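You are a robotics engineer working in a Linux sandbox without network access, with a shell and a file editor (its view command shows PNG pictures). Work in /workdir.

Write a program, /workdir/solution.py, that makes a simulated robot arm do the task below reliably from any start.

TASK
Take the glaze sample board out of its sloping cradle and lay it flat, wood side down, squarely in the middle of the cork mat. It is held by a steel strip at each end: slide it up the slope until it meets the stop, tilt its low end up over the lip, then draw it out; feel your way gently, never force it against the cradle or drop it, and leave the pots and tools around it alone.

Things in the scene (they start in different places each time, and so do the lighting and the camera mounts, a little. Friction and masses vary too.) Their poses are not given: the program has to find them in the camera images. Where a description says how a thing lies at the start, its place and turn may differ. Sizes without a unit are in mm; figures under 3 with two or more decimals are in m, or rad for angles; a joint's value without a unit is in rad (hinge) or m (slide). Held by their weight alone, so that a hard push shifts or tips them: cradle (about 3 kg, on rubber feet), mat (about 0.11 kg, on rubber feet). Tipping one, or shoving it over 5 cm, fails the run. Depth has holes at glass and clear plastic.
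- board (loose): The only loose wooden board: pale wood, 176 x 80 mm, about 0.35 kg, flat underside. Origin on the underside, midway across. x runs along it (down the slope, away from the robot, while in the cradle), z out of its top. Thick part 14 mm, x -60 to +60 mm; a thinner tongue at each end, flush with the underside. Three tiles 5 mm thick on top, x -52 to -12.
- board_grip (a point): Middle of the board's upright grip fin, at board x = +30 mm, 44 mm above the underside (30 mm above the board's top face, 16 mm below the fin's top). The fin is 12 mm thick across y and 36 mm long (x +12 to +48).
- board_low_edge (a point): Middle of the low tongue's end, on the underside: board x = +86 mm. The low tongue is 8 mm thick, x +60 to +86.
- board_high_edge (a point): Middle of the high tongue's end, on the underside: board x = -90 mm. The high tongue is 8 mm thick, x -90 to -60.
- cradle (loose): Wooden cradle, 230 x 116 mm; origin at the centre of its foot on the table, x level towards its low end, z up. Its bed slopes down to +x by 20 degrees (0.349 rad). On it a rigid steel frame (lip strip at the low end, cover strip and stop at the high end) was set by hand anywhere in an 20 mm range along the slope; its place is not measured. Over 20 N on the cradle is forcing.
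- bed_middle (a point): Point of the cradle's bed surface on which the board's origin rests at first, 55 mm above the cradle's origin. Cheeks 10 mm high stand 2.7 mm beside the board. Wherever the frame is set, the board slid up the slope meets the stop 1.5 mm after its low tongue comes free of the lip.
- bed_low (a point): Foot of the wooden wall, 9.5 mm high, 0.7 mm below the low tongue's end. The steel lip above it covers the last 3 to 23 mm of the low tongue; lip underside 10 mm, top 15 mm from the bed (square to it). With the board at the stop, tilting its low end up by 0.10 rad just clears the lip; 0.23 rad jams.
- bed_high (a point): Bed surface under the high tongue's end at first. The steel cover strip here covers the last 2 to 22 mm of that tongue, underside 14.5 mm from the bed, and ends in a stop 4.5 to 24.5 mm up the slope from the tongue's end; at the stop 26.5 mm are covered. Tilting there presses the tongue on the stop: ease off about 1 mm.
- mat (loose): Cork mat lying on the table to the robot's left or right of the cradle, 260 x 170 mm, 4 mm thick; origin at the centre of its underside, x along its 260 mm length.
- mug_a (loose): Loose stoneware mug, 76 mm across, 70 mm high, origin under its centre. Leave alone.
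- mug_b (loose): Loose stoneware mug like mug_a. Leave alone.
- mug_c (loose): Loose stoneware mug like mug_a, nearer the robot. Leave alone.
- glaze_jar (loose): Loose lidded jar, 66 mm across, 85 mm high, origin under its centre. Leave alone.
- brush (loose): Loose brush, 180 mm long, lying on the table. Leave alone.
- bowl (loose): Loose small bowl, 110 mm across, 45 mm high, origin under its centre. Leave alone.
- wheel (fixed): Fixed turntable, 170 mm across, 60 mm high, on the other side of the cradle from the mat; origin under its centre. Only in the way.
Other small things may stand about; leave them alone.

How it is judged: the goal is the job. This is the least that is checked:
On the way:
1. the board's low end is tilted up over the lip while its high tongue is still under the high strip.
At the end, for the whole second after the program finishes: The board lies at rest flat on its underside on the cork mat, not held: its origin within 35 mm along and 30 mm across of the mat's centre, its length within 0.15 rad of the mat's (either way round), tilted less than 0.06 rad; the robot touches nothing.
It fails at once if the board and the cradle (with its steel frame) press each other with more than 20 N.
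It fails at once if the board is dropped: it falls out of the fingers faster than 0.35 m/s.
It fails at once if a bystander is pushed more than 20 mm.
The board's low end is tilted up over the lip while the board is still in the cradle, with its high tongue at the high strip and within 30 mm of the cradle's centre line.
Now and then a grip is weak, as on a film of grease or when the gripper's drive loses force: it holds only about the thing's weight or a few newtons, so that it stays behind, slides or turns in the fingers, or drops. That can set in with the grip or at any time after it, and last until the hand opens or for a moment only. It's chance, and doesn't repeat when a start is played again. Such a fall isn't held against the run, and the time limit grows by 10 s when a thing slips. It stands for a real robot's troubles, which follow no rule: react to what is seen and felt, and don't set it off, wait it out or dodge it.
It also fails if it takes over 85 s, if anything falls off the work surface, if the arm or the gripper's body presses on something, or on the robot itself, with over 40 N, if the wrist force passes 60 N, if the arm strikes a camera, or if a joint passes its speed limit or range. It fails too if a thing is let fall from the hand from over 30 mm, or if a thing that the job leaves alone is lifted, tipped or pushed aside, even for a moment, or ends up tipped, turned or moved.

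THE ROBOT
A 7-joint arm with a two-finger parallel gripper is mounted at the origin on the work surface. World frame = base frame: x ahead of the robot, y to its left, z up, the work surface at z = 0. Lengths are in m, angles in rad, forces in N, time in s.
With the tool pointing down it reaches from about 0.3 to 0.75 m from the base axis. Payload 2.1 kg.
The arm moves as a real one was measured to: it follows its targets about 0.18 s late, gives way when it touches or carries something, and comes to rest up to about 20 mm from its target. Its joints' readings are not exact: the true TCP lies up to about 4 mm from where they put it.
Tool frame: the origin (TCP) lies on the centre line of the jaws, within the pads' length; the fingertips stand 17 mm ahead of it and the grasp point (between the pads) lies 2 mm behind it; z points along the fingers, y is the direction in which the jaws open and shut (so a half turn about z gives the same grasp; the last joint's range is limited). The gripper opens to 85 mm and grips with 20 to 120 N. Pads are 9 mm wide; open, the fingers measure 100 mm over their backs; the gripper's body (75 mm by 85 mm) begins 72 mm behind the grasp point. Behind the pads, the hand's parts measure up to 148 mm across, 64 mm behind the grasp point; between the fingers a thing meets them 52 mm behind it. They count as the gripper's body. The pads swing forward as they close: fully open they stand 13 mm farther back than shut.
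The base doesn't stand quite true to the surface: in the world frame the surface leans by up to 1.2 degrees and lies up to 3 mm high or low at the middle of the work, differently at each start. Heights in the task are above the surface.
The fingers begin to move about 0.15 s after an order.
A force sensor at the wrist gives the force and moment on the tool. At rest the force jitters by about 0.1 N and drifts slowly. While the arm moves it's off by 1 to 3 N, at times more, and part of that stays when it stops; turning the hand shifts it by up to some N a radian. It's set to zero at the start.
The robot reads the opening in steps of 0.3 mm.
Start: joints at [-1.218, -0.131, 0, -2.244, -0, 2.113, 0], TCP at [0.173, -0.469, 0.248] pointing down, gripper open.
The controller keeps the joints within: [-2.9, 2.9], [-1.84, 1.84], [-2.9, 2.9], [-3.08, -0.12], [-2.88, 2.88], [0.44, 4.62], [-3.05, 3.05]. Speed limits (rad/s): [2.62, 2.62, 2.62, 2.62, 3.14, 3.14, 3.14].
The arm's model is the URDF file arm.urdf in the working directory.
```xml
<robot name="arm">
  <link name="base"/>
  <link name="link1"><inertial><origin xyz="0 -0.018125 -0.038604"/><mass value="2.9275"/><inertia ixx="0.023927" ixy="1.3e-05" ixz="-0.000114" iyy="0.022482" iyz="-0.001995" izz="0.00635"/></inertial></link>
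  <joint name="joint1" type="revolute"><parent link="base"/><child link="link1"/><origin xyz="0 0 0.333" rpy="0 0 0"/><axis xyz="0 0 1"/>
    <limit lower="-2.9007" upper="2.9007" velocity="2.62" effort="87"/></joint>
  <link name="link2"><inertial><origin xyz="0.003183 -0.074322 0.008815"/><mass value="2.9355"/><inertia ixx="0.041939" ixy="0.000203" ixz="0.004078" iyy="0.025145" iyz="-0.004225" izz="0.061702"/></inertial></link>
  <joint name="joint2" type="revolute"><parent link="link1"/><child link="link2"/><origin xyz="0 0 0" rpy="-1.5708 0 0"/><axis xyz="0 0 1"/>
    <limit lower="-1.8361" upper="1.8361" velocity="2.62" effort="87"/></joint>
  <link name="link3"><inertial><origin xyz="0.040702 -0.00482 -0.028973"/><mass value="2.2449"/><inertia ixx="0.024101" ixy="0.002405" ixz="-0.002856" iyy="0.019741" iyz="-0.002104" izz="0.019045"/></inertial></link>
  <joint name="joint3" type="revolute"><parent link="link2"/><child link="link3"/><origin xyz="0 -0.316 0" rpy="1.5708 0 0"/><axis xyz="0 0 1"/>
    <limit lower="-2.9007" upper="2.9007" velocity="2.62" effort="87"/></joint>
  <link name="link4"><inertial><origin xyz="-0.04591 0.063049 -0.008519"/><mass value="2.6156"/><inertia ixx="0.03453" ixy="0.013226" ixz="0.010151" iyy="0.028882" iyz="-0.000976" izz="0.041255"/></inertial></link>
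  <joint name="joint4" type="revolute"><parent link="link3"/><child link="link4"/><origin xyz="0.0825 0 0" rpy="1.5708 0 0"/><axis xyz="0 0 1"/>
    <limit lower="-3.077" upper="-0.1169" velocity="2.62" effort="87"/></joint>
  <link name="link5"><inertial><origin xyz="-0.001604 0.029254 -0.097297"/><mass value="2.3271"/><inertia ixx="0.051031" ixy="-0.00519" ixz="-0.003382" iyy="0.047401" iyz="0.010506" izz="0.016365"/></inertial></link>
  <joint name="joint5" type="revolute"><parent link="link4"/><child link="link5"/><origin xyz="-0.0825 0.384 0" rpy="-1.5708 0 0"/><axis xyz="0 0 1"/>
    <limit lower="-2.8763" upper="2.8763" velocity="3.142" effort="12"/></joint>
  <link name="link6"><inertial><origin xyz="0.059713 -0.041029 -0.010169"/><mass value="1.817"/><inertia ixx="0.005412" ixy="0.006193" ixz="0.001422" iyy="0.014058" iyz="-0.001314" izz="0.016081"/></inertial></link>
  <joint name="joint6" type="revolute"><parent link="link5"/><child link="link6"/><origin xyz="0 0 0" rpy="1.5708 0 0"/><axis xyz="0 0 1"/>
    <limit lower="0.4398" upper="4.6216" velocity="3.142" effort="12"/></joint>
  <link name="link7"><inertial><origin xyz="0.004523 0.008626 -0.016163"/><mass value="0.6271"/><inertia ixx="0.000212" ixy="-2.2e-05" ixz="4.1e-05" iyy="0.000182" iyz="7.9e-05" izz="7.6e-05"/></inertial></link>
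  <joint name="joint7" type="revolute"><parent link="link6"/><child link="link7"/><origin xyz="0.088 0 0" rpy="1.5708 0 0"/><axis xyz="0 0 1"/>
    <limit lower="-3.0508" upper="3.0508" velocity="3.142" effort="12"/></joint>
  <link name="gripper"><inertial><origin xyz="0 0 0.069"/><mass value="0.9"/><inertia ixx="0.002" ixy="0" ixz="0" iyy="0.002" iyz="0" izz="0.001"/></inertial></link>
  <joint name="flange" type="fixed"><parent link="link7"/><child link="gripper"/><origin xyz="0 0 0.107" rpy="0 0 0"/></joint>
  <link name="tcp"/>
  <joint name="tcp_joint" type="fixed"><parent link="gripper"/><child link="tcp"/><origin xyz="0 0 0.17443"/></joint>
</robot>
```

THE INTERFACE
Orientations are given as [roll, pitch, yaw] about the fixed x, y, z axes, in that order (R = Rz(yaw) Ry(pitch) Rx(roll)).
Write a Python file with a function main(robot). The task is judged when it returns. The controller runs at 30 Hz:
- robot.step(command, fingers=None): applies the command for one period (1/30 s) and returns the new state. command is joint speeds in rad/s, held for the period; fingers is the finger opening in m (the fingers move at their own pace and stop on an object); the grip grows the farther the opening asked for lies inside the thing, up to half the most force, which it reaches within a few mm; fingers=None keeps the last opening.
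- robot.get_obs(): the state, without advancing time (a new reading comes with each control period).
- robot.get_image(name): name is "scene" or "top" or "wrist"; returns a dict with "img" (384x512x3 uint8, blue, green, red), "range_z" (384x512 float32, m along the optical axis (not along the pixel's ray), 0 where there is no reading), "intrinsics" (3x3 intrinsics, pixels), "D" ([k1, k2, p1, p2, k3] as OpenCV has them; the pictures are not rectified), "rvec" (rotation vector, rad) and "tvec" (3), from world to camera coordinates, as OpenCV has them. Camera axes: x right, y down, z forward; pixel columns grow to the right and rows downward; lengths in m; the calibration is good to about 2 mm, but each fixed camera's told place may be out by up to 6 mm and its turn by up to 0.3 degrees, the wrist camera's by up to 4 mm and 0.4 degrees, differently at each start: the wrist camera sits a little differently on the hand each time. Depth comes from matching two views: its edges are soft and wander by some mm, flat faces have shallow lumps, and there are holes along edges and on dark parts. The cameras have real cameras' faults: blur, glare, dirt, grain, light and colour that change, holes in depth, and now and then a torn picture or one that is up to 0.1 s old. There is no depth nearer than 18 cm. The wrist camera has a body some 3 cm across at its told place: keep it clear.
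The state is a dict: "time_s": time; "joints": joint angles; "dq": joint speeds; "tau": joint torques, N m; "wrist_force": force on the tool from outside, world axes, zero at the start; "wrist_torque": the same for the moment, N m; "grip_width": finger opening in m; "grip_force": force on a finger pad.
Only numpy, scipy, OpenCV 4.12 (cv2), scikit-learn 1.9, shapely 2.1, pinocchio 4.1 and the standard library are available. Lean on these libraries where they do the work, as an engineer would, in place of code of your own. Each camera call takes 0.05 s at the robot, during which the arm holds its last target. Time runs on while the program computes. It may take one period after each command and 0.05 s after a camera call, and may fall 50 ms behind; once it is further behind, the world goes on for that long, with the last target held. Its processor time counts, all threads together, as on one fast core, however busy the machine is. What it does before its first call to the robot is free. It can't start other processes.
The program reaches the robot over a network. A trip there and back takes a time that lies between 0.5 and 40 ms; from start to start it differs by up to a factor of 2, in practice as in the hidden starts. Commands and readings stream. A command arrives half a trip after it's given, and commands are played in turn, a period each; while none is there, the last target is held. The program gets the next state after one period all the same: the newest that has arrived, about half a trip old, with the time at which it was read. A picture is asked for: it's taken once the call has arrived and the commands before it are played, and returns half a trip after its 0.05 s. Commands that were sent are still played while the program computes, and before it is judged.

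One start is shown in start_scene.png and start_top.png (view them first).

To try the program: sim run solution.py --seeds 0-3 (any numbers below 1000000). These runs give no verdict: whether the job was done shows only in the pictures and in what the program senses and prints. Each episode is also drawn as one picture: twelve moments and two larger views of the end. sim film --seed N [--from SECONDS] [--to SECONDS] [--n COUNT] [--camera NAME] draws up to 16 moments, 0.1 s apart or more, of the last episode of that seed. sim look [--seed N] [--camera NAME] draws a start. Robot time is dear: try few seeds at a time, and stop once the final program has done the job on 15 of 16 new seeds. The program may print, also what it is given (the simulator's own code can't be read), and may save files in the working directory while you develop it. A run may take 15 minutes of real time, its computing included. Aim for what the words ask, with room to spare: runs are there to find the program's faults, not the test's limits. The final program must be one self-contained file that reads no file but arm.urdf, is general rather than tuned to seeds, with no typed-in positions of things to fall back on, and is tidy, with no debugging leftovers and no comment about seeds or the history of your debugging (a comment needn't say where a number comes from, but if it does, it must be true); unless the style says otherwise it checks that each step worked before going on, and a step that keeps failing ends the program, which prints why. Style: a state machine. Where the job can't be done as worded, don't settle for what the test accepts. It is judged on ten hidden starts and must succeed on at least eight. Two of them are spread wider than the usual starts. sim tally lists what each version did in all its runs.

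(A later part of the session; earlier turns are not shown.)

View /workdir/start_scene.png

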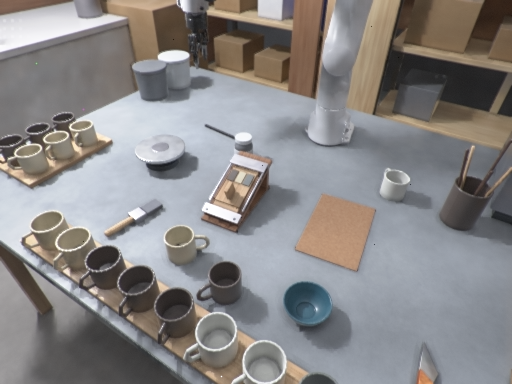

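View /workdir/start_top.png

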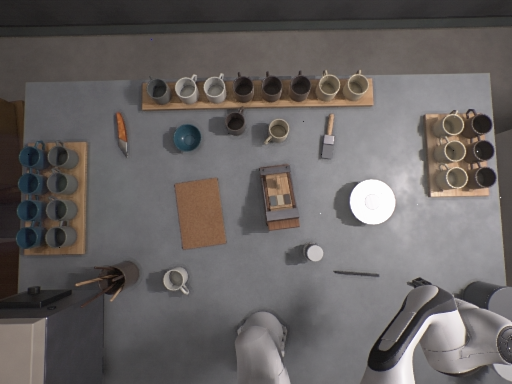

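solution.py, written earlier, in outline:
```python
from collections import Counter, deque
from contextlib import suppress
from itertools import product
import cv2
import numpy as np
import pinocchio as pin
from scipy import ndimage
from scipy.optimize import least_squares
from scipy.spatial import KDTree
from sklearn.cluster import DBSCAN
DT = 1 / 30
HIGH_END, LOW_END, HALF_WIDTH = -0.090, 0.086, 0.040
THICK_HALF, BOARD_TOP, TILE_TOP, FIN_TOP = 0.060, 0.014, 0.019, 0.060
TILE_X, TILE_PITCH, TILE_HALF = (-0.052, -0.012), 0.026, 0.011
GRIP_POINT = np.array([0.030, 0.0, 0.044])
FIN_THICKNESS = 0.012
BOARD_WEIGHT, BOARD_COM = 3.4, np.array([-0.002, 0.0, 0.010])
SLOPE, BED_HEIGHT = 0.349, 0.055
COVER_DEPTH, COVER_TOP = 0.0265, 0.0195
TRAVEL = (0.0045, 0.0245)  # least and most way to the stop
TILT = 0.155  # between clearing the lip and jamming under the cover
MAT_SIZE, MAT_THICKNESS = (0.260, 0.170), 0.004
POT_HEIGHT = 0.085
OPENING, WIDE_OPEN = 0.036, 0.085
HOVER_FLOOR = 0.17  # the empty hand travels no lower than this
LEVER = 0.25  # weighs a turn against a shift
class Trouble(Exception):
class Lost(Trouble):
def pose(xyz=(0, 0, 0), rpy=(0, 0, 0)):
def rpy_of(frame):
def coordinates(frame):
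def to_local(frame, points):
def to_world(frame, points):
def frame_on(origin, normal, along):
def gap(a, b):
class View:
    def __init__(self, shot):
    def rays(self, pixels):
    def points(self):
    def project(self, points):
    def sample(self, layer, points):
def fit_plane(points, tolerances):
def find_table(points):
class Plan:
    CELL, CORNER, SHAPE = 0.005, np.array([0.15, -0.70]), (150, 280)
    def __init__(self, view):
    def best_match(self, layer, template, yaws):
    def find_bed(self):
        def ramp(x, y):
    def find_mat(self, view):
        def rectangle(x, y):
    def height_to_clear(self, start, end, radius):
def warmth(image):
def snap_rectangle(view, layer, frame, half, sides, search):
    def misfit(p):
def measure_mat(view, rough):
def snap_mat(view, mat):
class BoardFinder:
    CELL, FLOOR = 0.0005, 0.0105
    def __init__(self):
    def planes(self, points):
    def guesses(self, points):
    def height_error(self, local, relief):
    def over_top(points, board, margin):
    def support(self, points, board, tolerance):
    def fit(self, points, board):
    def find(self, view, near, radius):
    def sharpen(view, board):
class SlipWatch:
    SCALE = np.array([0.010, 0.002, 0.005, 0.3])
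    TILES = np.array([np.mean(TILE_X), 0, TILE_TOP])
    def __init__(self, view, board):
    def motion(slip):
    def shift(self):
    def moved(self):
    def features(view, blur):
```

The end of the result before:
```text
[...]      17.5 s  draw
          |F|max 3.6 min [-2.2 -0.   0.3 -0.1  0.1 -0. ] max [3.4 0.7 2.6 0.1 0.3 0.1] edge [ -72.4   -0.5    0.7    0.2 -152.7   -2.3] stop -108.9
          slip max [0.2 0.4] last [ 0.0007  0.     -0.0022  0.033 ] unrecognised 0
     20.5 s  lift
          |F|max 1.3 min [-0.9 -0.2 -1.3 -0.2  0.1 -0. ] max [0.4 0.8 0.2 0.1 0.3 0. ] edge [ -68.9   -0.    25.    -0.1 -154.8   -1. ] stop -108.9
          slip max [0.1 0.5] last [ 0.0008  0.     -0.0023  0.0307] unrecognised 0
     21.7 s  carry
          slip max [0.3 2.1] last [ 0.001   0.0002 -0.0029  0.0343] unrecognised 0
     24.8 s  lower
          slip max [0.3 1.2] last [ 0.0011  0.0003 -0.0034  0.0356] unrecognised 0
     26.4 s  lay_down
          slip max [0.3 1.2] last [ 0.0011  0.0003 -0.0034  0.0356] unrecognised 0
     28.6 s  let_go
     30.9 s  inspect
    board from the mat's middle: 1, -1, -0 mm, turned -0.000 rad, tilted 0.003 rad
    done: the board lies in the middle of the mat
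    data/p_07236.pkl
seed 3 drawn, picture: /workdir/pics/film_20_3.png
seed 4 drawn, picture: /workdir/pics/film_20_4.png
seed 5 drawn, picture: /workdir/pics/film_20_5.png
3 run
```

```bash
cd /workdir; sim run solution.py --seeds 100-107 > r1.txt; grep -vE "^ +[0-9.]+ s  [a-z_]+$" r1.txt
```

```text
seed 100: ran (33.93 s, 0.52 s of it while the program computed)
  peaks (forces smoothed over 0.04 s; joint_speed as a share of its limit): {'wrist_N': 9.35, 'joint_speed': 0.35}
  printed:
    board from the mat's middle: 5, -2, -0 mm, turned -0.004 rad, tilted 0.003 rad
    done: the board lies in the middle of the mat
seed 101: ran (32.05 s, 0.48 s of it while the program computed)
  peaks (forces smoothed over 0.04 s; joint_speed as a share of its limit): {'wrist_N': 8.72, 'joint_speed': 0.24}
  printed:
    board from the mat's middle: 1, -0, 0 mm, turned 0.001 rad, tilted 0.003 rad
    done: the board lies in the middle of the mat
seed 102: ran (33.07 s, 0.53 s of it while the program computed)
  peaks (forces smoothed over 0.04 s; joint_speed as a share of its limit): {'wrist_N': 9.21, 'joint_speed': 0.34}
  printed:
    board from the mat's middle: 2, -1, 0 mm, turned -0.003 rad, tilted 0.001 rad
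    done: the board lies in the middle of the mat
seed 103: ran (33.02 s, 0.34 s of it while the program computed)
  peaks (forces smoothed over 0.04 s; joint_speed as a share of its limit): {'wrist_N': 8.8, 'joint_speed': 0.36}
  printed:
    board from the mat's middle: 5, 1, -0 mm, turned -0.007 rad, tilted 0.002 rad
    done: the board lies in the middle of the mat
seed 104: ran (32.53 s, 0.42 s of it while the program computed)
  peaks (forces smoothed over 0.04 s; joint_speed as a share of its limit): {'wrist_N': 8.9, 'joint_speed': 0.25}
  printed:
    board from the mat's middle: 1, -3, 0 mm, turned -0.003 rad, tilted 0.001 rad
    done: the board lies in the middle of the mat
seed 105: ran (46.05 s, 0.8 s of it while the program computed)
  peaks (forces smoothed over 0.04 s; joint_speed as a share of its limit): {'wrist_N': 9.71, 'joint_speed': 0.35}
  printed:
    slide failed: the board has slipped in the fingers
    board from the mat's middle: 6, -263, 55 mm, turned -0.110 rad, tilted 0.355 rad
    board from the mat's middle: 3, 1, 0 mm, turned -0.001 rad, tilted 0.002 rad
    done: the board lies in the middle of the mat
seed 106: ran (33.77 s, 0.44 s of it while the program computed)
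  peaks (forces smoothed over 0.04 s; joint_speed as a share of its limit): {'wrist_N': 8.41, 'joint_speed': 0.35}
  printed:
    board from the mat's middle: 5, -2, -0 mm, turned -0.010 rad, tilted 0.001 rad
    done: the board lies in the middle of the mat
seed 107: ran (32.04 s, 0.41 s of it while the program computed)
  peaks (forces smoothed over 0.04 s; joint_speed as a share of its limit): {'wrist_N': 9.15, 'joint_speed': 0.26}
  printed:
    board from the mat's middle: -0, -1, 0 mm, turned 0.001 rad, tilted 0.002 rad
    done: the board lies in the middle of the mat
seed 100 drawn, picture: /workdir/pics/film_28_100.png
seed 101 drawn, picture: /workdir/pics/film_28_101.png
seed 102 drawn, picture: /workdir/pics/film_28_102.png
seed 103 drawn, picture: /workdir/pics/film_28_103.png
seed 104 drawn, picture: /workdir/pics/film_28_104.png
seed 105 drawn, picture: /workdir/pics/film_28_105.png
seed 106 drawn, picture: /workdir/pics/film_28_106.png
seed 107 drawn, picture: /workdir/pics/film_28_107.png
8 run
```

```bash
cd /workdir; sim run solution.py --seeds 108-115 > r2.txt; grep -vE "^ +[0-9.]+ s  [a-z_]+$" r2.txt; python3 - <<'E'
import cv2,glob
fs=sorted(glob.glob('pics/film_*_1[01][0-9].png'),key=lambda f:f[-7:]);T=[]
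for f in fs:
    a=cv2.imread(f);x=cv2.hconcat([a[:225,:300],a[450:675,900:]]);cv2.putText(x,f[-7:-4],(260,215),0,.7,(0,0,255),2);T.append(x)
for k in (0,8): cv2.imwrite('z%d.png'%k,cv2.resize(cv2.vconcat([cv2.hconcat(T[i:i+2]) for i in range(k,k+8,2)]),None,fx=1.4,fy=1.4))
E
```

View /workdir/z0.png

View /workdir/z8.png

```text
seed 108: ran (33.13 s, 0.43 s of it while the program computed)
  peaks (forces smoothed over 0.04 s; joint_speed as a share of its limit): {'wrist_N': 8.79, 'joint_speed': 0.35}
  printed:
    board from the mat's middle: 3, -1, 0 mm, turned -0.008 rad, tilted 0.001 rad
    done: the board lies in the middle of the mat
seed 109: ran (32.18 s, 0.47 s of it while the program computed)
  peaks (forces smoothed over 0.04 s; joint_speed as a share of its limit): {'wrist_N': 8.85, 'joint_speed': 0.29}
  printed:
    board from the mat's middle: -0, 2, 0 mm, turned 0.005 rad, tilted 0.001 rad
    done: the board lies in the middle of the mat
seed 110: ran (33.07 s, 0.44 s of it while the program computed)
  peaks (forces smoothed over 0.04 s; joint_speed as a share of its limit): {'wrist_N': 9.21, 'joint_speed': 0.35}
  printed:
    board from the mat's middle: 5, -0, -0 mm, turned 0.003 rad, tilted 0.003 rad
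    done: the board lies in the middle of the mat
seed 111: ran (32.01 s, 0.41 s of it while the program computed)
  peaks (forces smoothed over 0.04 s; joint_speed as a share of its limit): {'wrist_N': 9.27, 'joint_speed': 0.27}
  printed:
    board from the mat's middle: 1, -1, 0 mm, turned -0.002 rad, tilted 0.002 rad
    done: the board lies in the middle of the mat
seed 112: ran (35.76 s, 0.57 s of it while the program computed)
  peaks (forces smoothed over 0.04 s; joint_speed as a share of its limit): {'wrist_N': 8.24, 'joint_speed': 0.35}
  printed:
    board from the mat's middle: 3, 0, 0 mm, turned 0.002 rad, tilted 0.003 rad
    done: the board lies in the middle of the mat
seed 113: ran (35.23 s, 0.35 s of it while the program computed)
  peaks (forces smoothed over 0.04 s; joint_speed as a share of its limit): {'wrist_N': 8.78, 'joint_speed': 0.35}
  printed:
    board from the mat's middle: 4, -1, 0 mm, turned -0.003 rad, tilted 0.004 rad
    done: the board lies in the middle of the mat
seed 114: ran (43.43 s, 0.62 s of it while the program computed)
  peaks (forces smoothed over 0.04 s; joint_speed as a share of its limit): {'wrist_N': 8.39, 'joint_speed': 0.35}
  printed:
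    slide failed: the grip has gone weak
    board from the mat's middle: 118, -322, 50 mm, turned 0.347 rad, tilted 0.355 rad
    board from the mat's middle: 4, -0, -0 mm, turned -0.003 rad, tilted 0.003 rad
    done: the board lies in the middle of the mat
seed 115: ran (35.05 s, 0.37 s of it while the program computed)
  peaks (forces smoothed over 0.04 s; joint_speed as a share of its limit): {'wrist_N': 9.86, 'joint_speed': 0.29}
  printed:
    board from the mat's middle: -1, -2, 0 mm, turned 0.001 rad, tilted 0.001 rad
    done: the board lies in the middle of the mat
seed 108 drawn, picture: /workdir/pics/film_36_108.png
seed 109 drawn, picture: /workdir/pics/film_36_109.png
seed 110 drawn, picture: /workdir/pics/film_36_110.png
seed 111 drawn, picture: /workdir/pics/film_36_111.png
seed 112 drawn, picture: /workdir/pics/film_36_112.png
seed 113 drawn, picture: /workdir/pics/film_36_113.png
seed 114 drawn, picture: /workdir/pics/film_36_114.png
seed 115 drawn, picture: /workdir/pics/film_36_115.png
8 run
```

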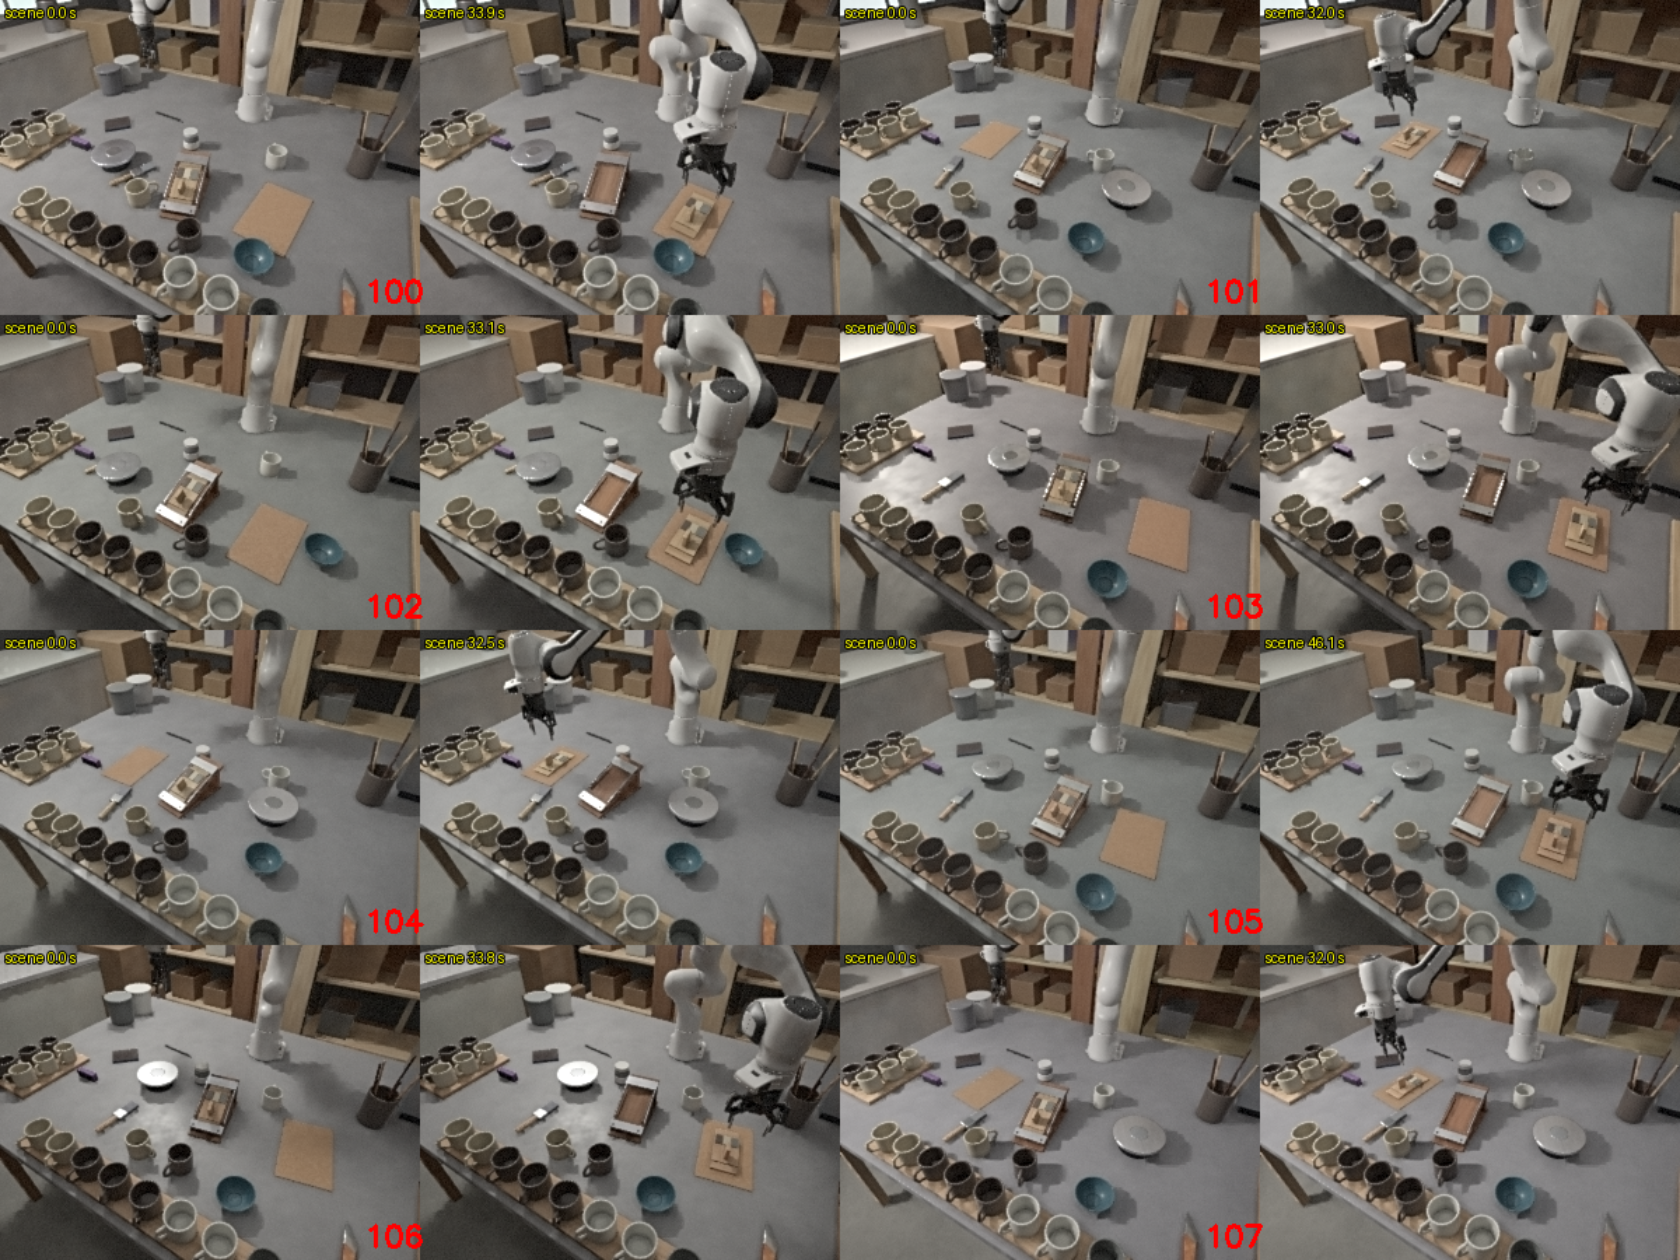

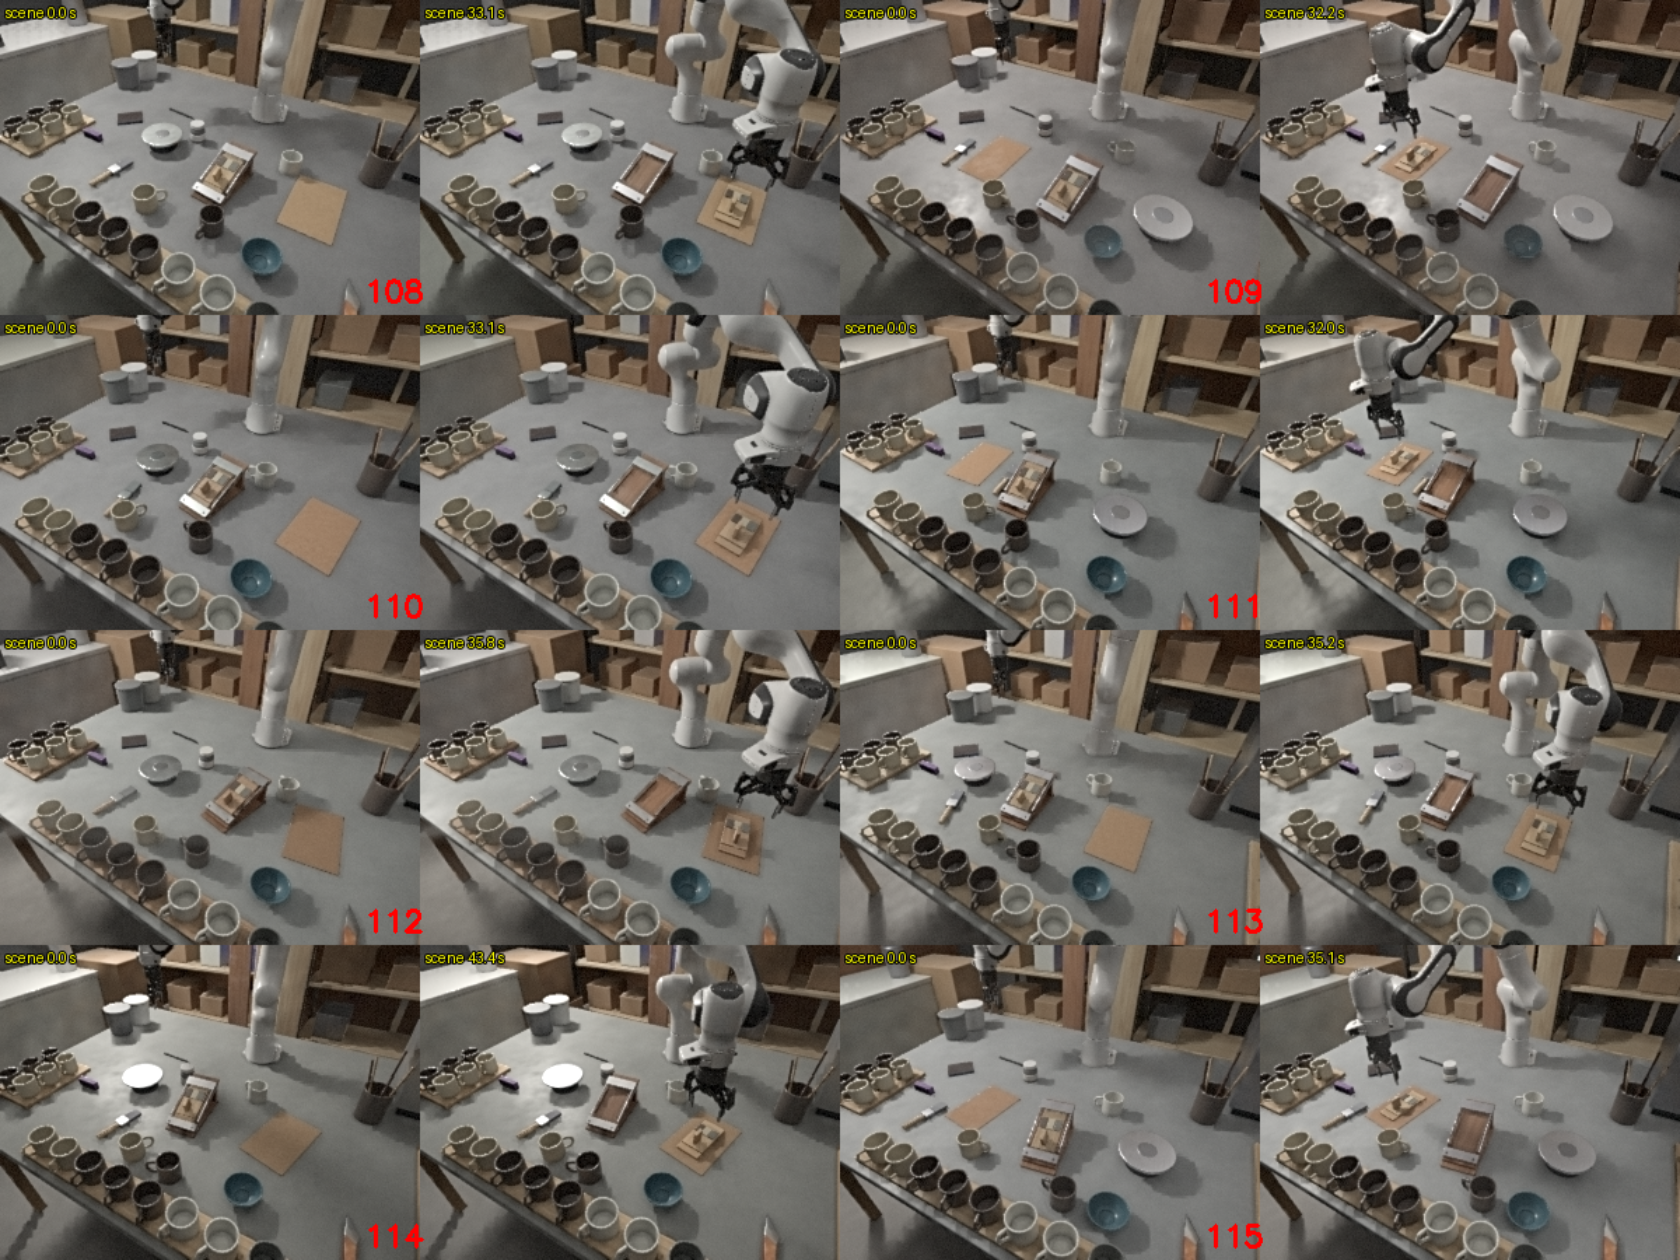

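```bash
cd /workdir; python3 - <<'E'
from solution import *
import itertools
class R:
    def get_obs(s): return dict(joints=np.array([-1.218,-.131,0,-2.244,0,2.113,0]),time_s=0)
j=Job(R());a=j.arm
a.swing=lambda q,f=None:setattr(a,'wanted',q)
bad=[]
for x,y,w in itertools.product((.4,.5,.6,.68,.72),(-.2,0,.2),(-.7,0,.7)):
    a.wanted=j.home;b=pose([x,y,.055],[0,SLOPE,w])
    ok=j.hover(b.translation,w,.125) and all(a.solve(t) is not None for t in (b*j.GRASP,b*j.GRASP*pose([0,0,-.06]),pose([0,0,.1])*b*pose([.035,0,.04],[0,-TILT,0])*j.GRASP))
    if not ok:bad.append((x,y,w))
print('cradle',bad);bad=[]
for x,y,w in itertools.product((.35,.5,.6,.68),(-.48,-.3,.3,.48),(-1.4,-.7,0,.7,1.4)):
    a.wanted=j.home;m=pose([x,y,.004],[0,0,w])
    ok=j.hover(m.translation,np.clip(w,-.6,.6),.21) and all(a.solve(pose([0,0,z])*m*j.GRASP) is not None for z in(0,.15)) and j.hover(m.translation,w,.125)
    if not ok:bad.append((x,y,w))
print('mat',bad)
E
sim tally; mkdir -p dev_tools; mv an*.py coarse.py dev.py ev.py exp1.py fake.py grab.py id.py inject.py ld.py mkdev.py salvage.py show.py t[0-9].py trace.py r1.txt r2.txt z*.png data dev_tools/; ls; grep -n "seed\|pickle\|open(" solution.py
```

```text
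cradle []
mat [(0.35, -0.3, -0.7), (0.35, 0.3, 0.7), (0.6, -0.48, 1.4), (0.6, 0.48, -1.4), (0.68, -0.48, 0.7), (0.68, -0.48, 1.4), (0.68, 0.48, -1.4), (0.68, 0.48, -0.7)]
version 1, grab.py: 6 runs, on seeds 0-5; peak wrist force 0 N, highest fall 0 mm, largest shift of a thing to be left alone 0 mm
version 2, exp1.py: 2 runs, on seeds 0-1; peak wrist force 8 N, highest fall 0 mm, largest shift of a thing to be left alone 0 mm
version 3, dev.py: 1 runs, on seeds 1; peak wrist force 8 N, highest fall 0 mm, largest shift of a thing to be left alone 0 mm
version 4, dev.py: 3 runs, on seeds 0,2-3; peak wrist force 8 N, highest fall 0 mm, largest shift of a thing to be left alone 0 mm
version 5, dev.py: 3 runs, on seeds 0-2; peak wrist force 9 N, highest fall 21 mm, largest shift of a thing to be left alone 5 mm
version 6, dev.py: 2 runs, on seeds 1-2; peak wrist force 12 N, highest fall 17 mm, largest shift of a thing to be left alone 17 mm
version 7, dev.py: 3 runs, on seeds 3-5; peak wrist force 11 N, highest fall 0 mm, largest shift of a thing to be left alone 0 mm
version 8, solution.py as it stands: 16 runs, on seeds 100-115; peak wrist force 10 N, highest fall 0 mm, largest shift of a thing to be left alone 0 mm
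arm.urdf
dev_tools
pics
solution.py
start_scene.png
start_top.png
```

```bash
cd /workdir; python3 - <<'E'
from solution import *
np.set_printoptions(precision=2,suppress=True)
class R:
    def get_obs(s): return dict(joints=np.array([-1.218,-.131,0,-2.244,0,2.113,0]),time_s=0)
j=Job(R());a=j.arm
for r in (.42,.44,.46,.47,.48,.5,.52,.54):
    print(r,[a.solve(pose([r,0,.004+z])*j.GRASP) for z in(0,.15)])
E
python3 - <<'E'
import sys;sys.path[:0]=['/workdir'];import os;os.chdir('/workdir')
from solution import *
import pickle,glob
for fn in sorted(glob.glob('dev_tools/data/s*')):
    v=View(pickle.load(open(fn,'rb'))['top']);m=Plan(v).find_mat(v).translation;print(m.round(2),np.hypot(*m[:2]).round(2))
E
rm -rf __pycache__
```

```text
0.42 [array([ 0.  ,  0.1 , -0.  , -2.84,  0.  ,  3.29, -0.  ]), array([-0.  , -0.41,  0.  , -2.8 , -0.  ,  2.74,  0.  ])]
0.44 [array([ 0.  ,  0.13,  0.  , -2.78,  0.  ,  3.26, -0.  ]), array([-0.  , -0.34,  0.  , -2.74, -0.  ,  2.75,  0.  ])]
0.46 [array([ 0.  ,  0.17,  0.  , -2.72,  0.  ,  3.23, -0.  ]), array([-0.  , -0.28,  0.  , -2.68, -0.  ,  2.75,  0.  ])]
0.47 [array([ 0.06,  0.19,  0.  , -2.68,  0.28,  3.22, -0.23]), array([-0.  , -0.25,  0.  , -2.65, -0.  ,  2.75,  0.  ])]
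0.48 [array([-0.  ,  0.2 , -0.  , -2.65, -0.  ,  3.21,  0.  ]), array([-0.  , -0.22,  0.  , -2.62, -0.  ,  2.75,  0.  ])]
0.5 [array([-0.  ,  0.24,  0.  , -2.59, -0.  ,  3.18,  0.  ]), array([-0.  , -0.16,  0.  , -2.56, -0.  ,  2.75,  0.  ])]
0.52 [array([-0.  ,  0.28, -0.  , -2.52, -0.  ,  3.15,  0.  ]), array([-0.  , -0.1 ,  0.  , -2.49, -0.  ,  2.74,  0.  ])]
0.54 [array([-0.  ,  0.31, -0.  , -2.46, -0.  ,  3.12,  0.  ]), array([-0.  , -0.05,  0.  , -2.43, -0.  ,  2.73,  0.  ])]
[ 0.53 -0.32  0.  ] 0.62
[ 0.54  0.23 -0.  ] 0.59
[0.59 0.33 0.02] 0.68
[ 0.56 -0.34  0.  ] 0.66
[0.56 0.2  0.  ] 0.6
[ 0.5 -0.3 -0. ] 0.58
```

```bash
cd /workdir; cat > dev_tools/sing.py <<'E'
import sys;sys.path.insert(0,'/workdir')
from solution import *
np.set_printoptions(precision=2,suppress=True)
class R:
    def get_obs(s): return dict(joints=np.array([-1.218,-.131,0,-2.244,0,2.113,0]),time_s=0)
j=Job(R());a=j.arm;sp=[]
def step(q,f=None): sp.append(abs(q-a.wanted).max()*30);a.wanted=q
a.step=step
rng=np.random.default_rng(0)
for name,xr,yr,wr in(('usual',(.49,.6),(.2,.36),.35),('wide',(.42,.67),(.15,.44),.65)):
  out=[]
  for i in range(200):
    s=rng.choice([-1,1]);m=pose([rng.uniform(*xr),s*rng.uniform(*yr),.004],[rng.normal()*.01,rng.normal()*.01,rng.uniform(-wr,wr)])
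    b=pose([.59,m.translation[1]-s*.3,.14],[0,.19,rng.uniform(-.3,.3)]);a.wanted=j.home;a.wanted=a.solve(b*j.GRASP);a.velocity*=0;sp.clear()
    try:
        a.glide(m*pose([0,0,.14])*j.GRASP,.16,.015);a.glide(m*pose([0,0,.055])*j.GRASP,.12,.01);a.glide(m*pose([0,0,-.005])*j.GRASP,.06,.002);q=a.wanted
        t=a.wanted_tcp*pose([0,0,-.05]);a.glide(t,.1,.01);t.translation[2]=.17;a.glide(t,.2,.005);v=max(sp)
    except Trouble: v=99;q=a.wanted
    out.append((v,*m.translation[:2],rpy_of(m)[2],*q))
  out=np.array(out);print(name,'speed pct',np.percentile(out[:,0],[50,90,97,100]),'>1.2:',(out[:,0]>1.2).mean());print(out[np.argsort(-out[:,0])[:6]])
E
python3 -B dev_tools/sing.py
```

```text
usual speed pct [0.48 0.69 0.76 0.86] >1.2: 0.0
[[ 0.86  0.5  -0.2   0.33 -0.34  0.31  0.   -2.36  0.84  2.86 -1.46]
 [ 0.8   0.5  -0.2   0.21 -0.32  0.32  0.   -2.37  0.84  2.92 -1.34]
 [ 0.8   0.53 -0.23  0.2  -0.38  0.39  0.   -2.23  0.74  2.85 -1.26]
 [ 0.8   0.54  0.27 -0.26  0.44  0.45 -0.   -2.14 -0.71  2.79  1.36]
 [ 0.78  0.51  0.21 -0.3   0.36  0.35 -0.   -2.29 -0.75  2.83  1.36]
 [ 0.76  0.57  0.29 -0.35  0.48  0.52 -0.   -1.99 -0.63  2.68  1.37]]
wide speed pct [ 0.57  0.83  1.14 99.  ] >1.2: 0.025
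[[99.    0.44  0.18  0.42  0.4   0.    0.   -2.67  0.09  3.03 -0.1 ]
 [ 1.6   0.42 -0.16 -0.6  -0.53  0.18 -0.   -2.6  -1.29  3.1   1.35]
 [ 1.52  0.44 -0.16 -0.48 -0.53  0.21 -0.   -2.58 -1.16  3.16  1.11]
 [ 1.38  0.44 -0.2  -0.36 -0.29  0.24  0.   -2.57  0.78  3.18 -0.71]
 [ 1.35  0.43  0.18  0.21  0.22  0.2  -0.   -2.58 -1.1   3.13  1.11]
 [ 1.14  0.43 -0.21 -0.16 -0.32  0.23  0.   -2.54  1.03  3.09 -1.18]]
```

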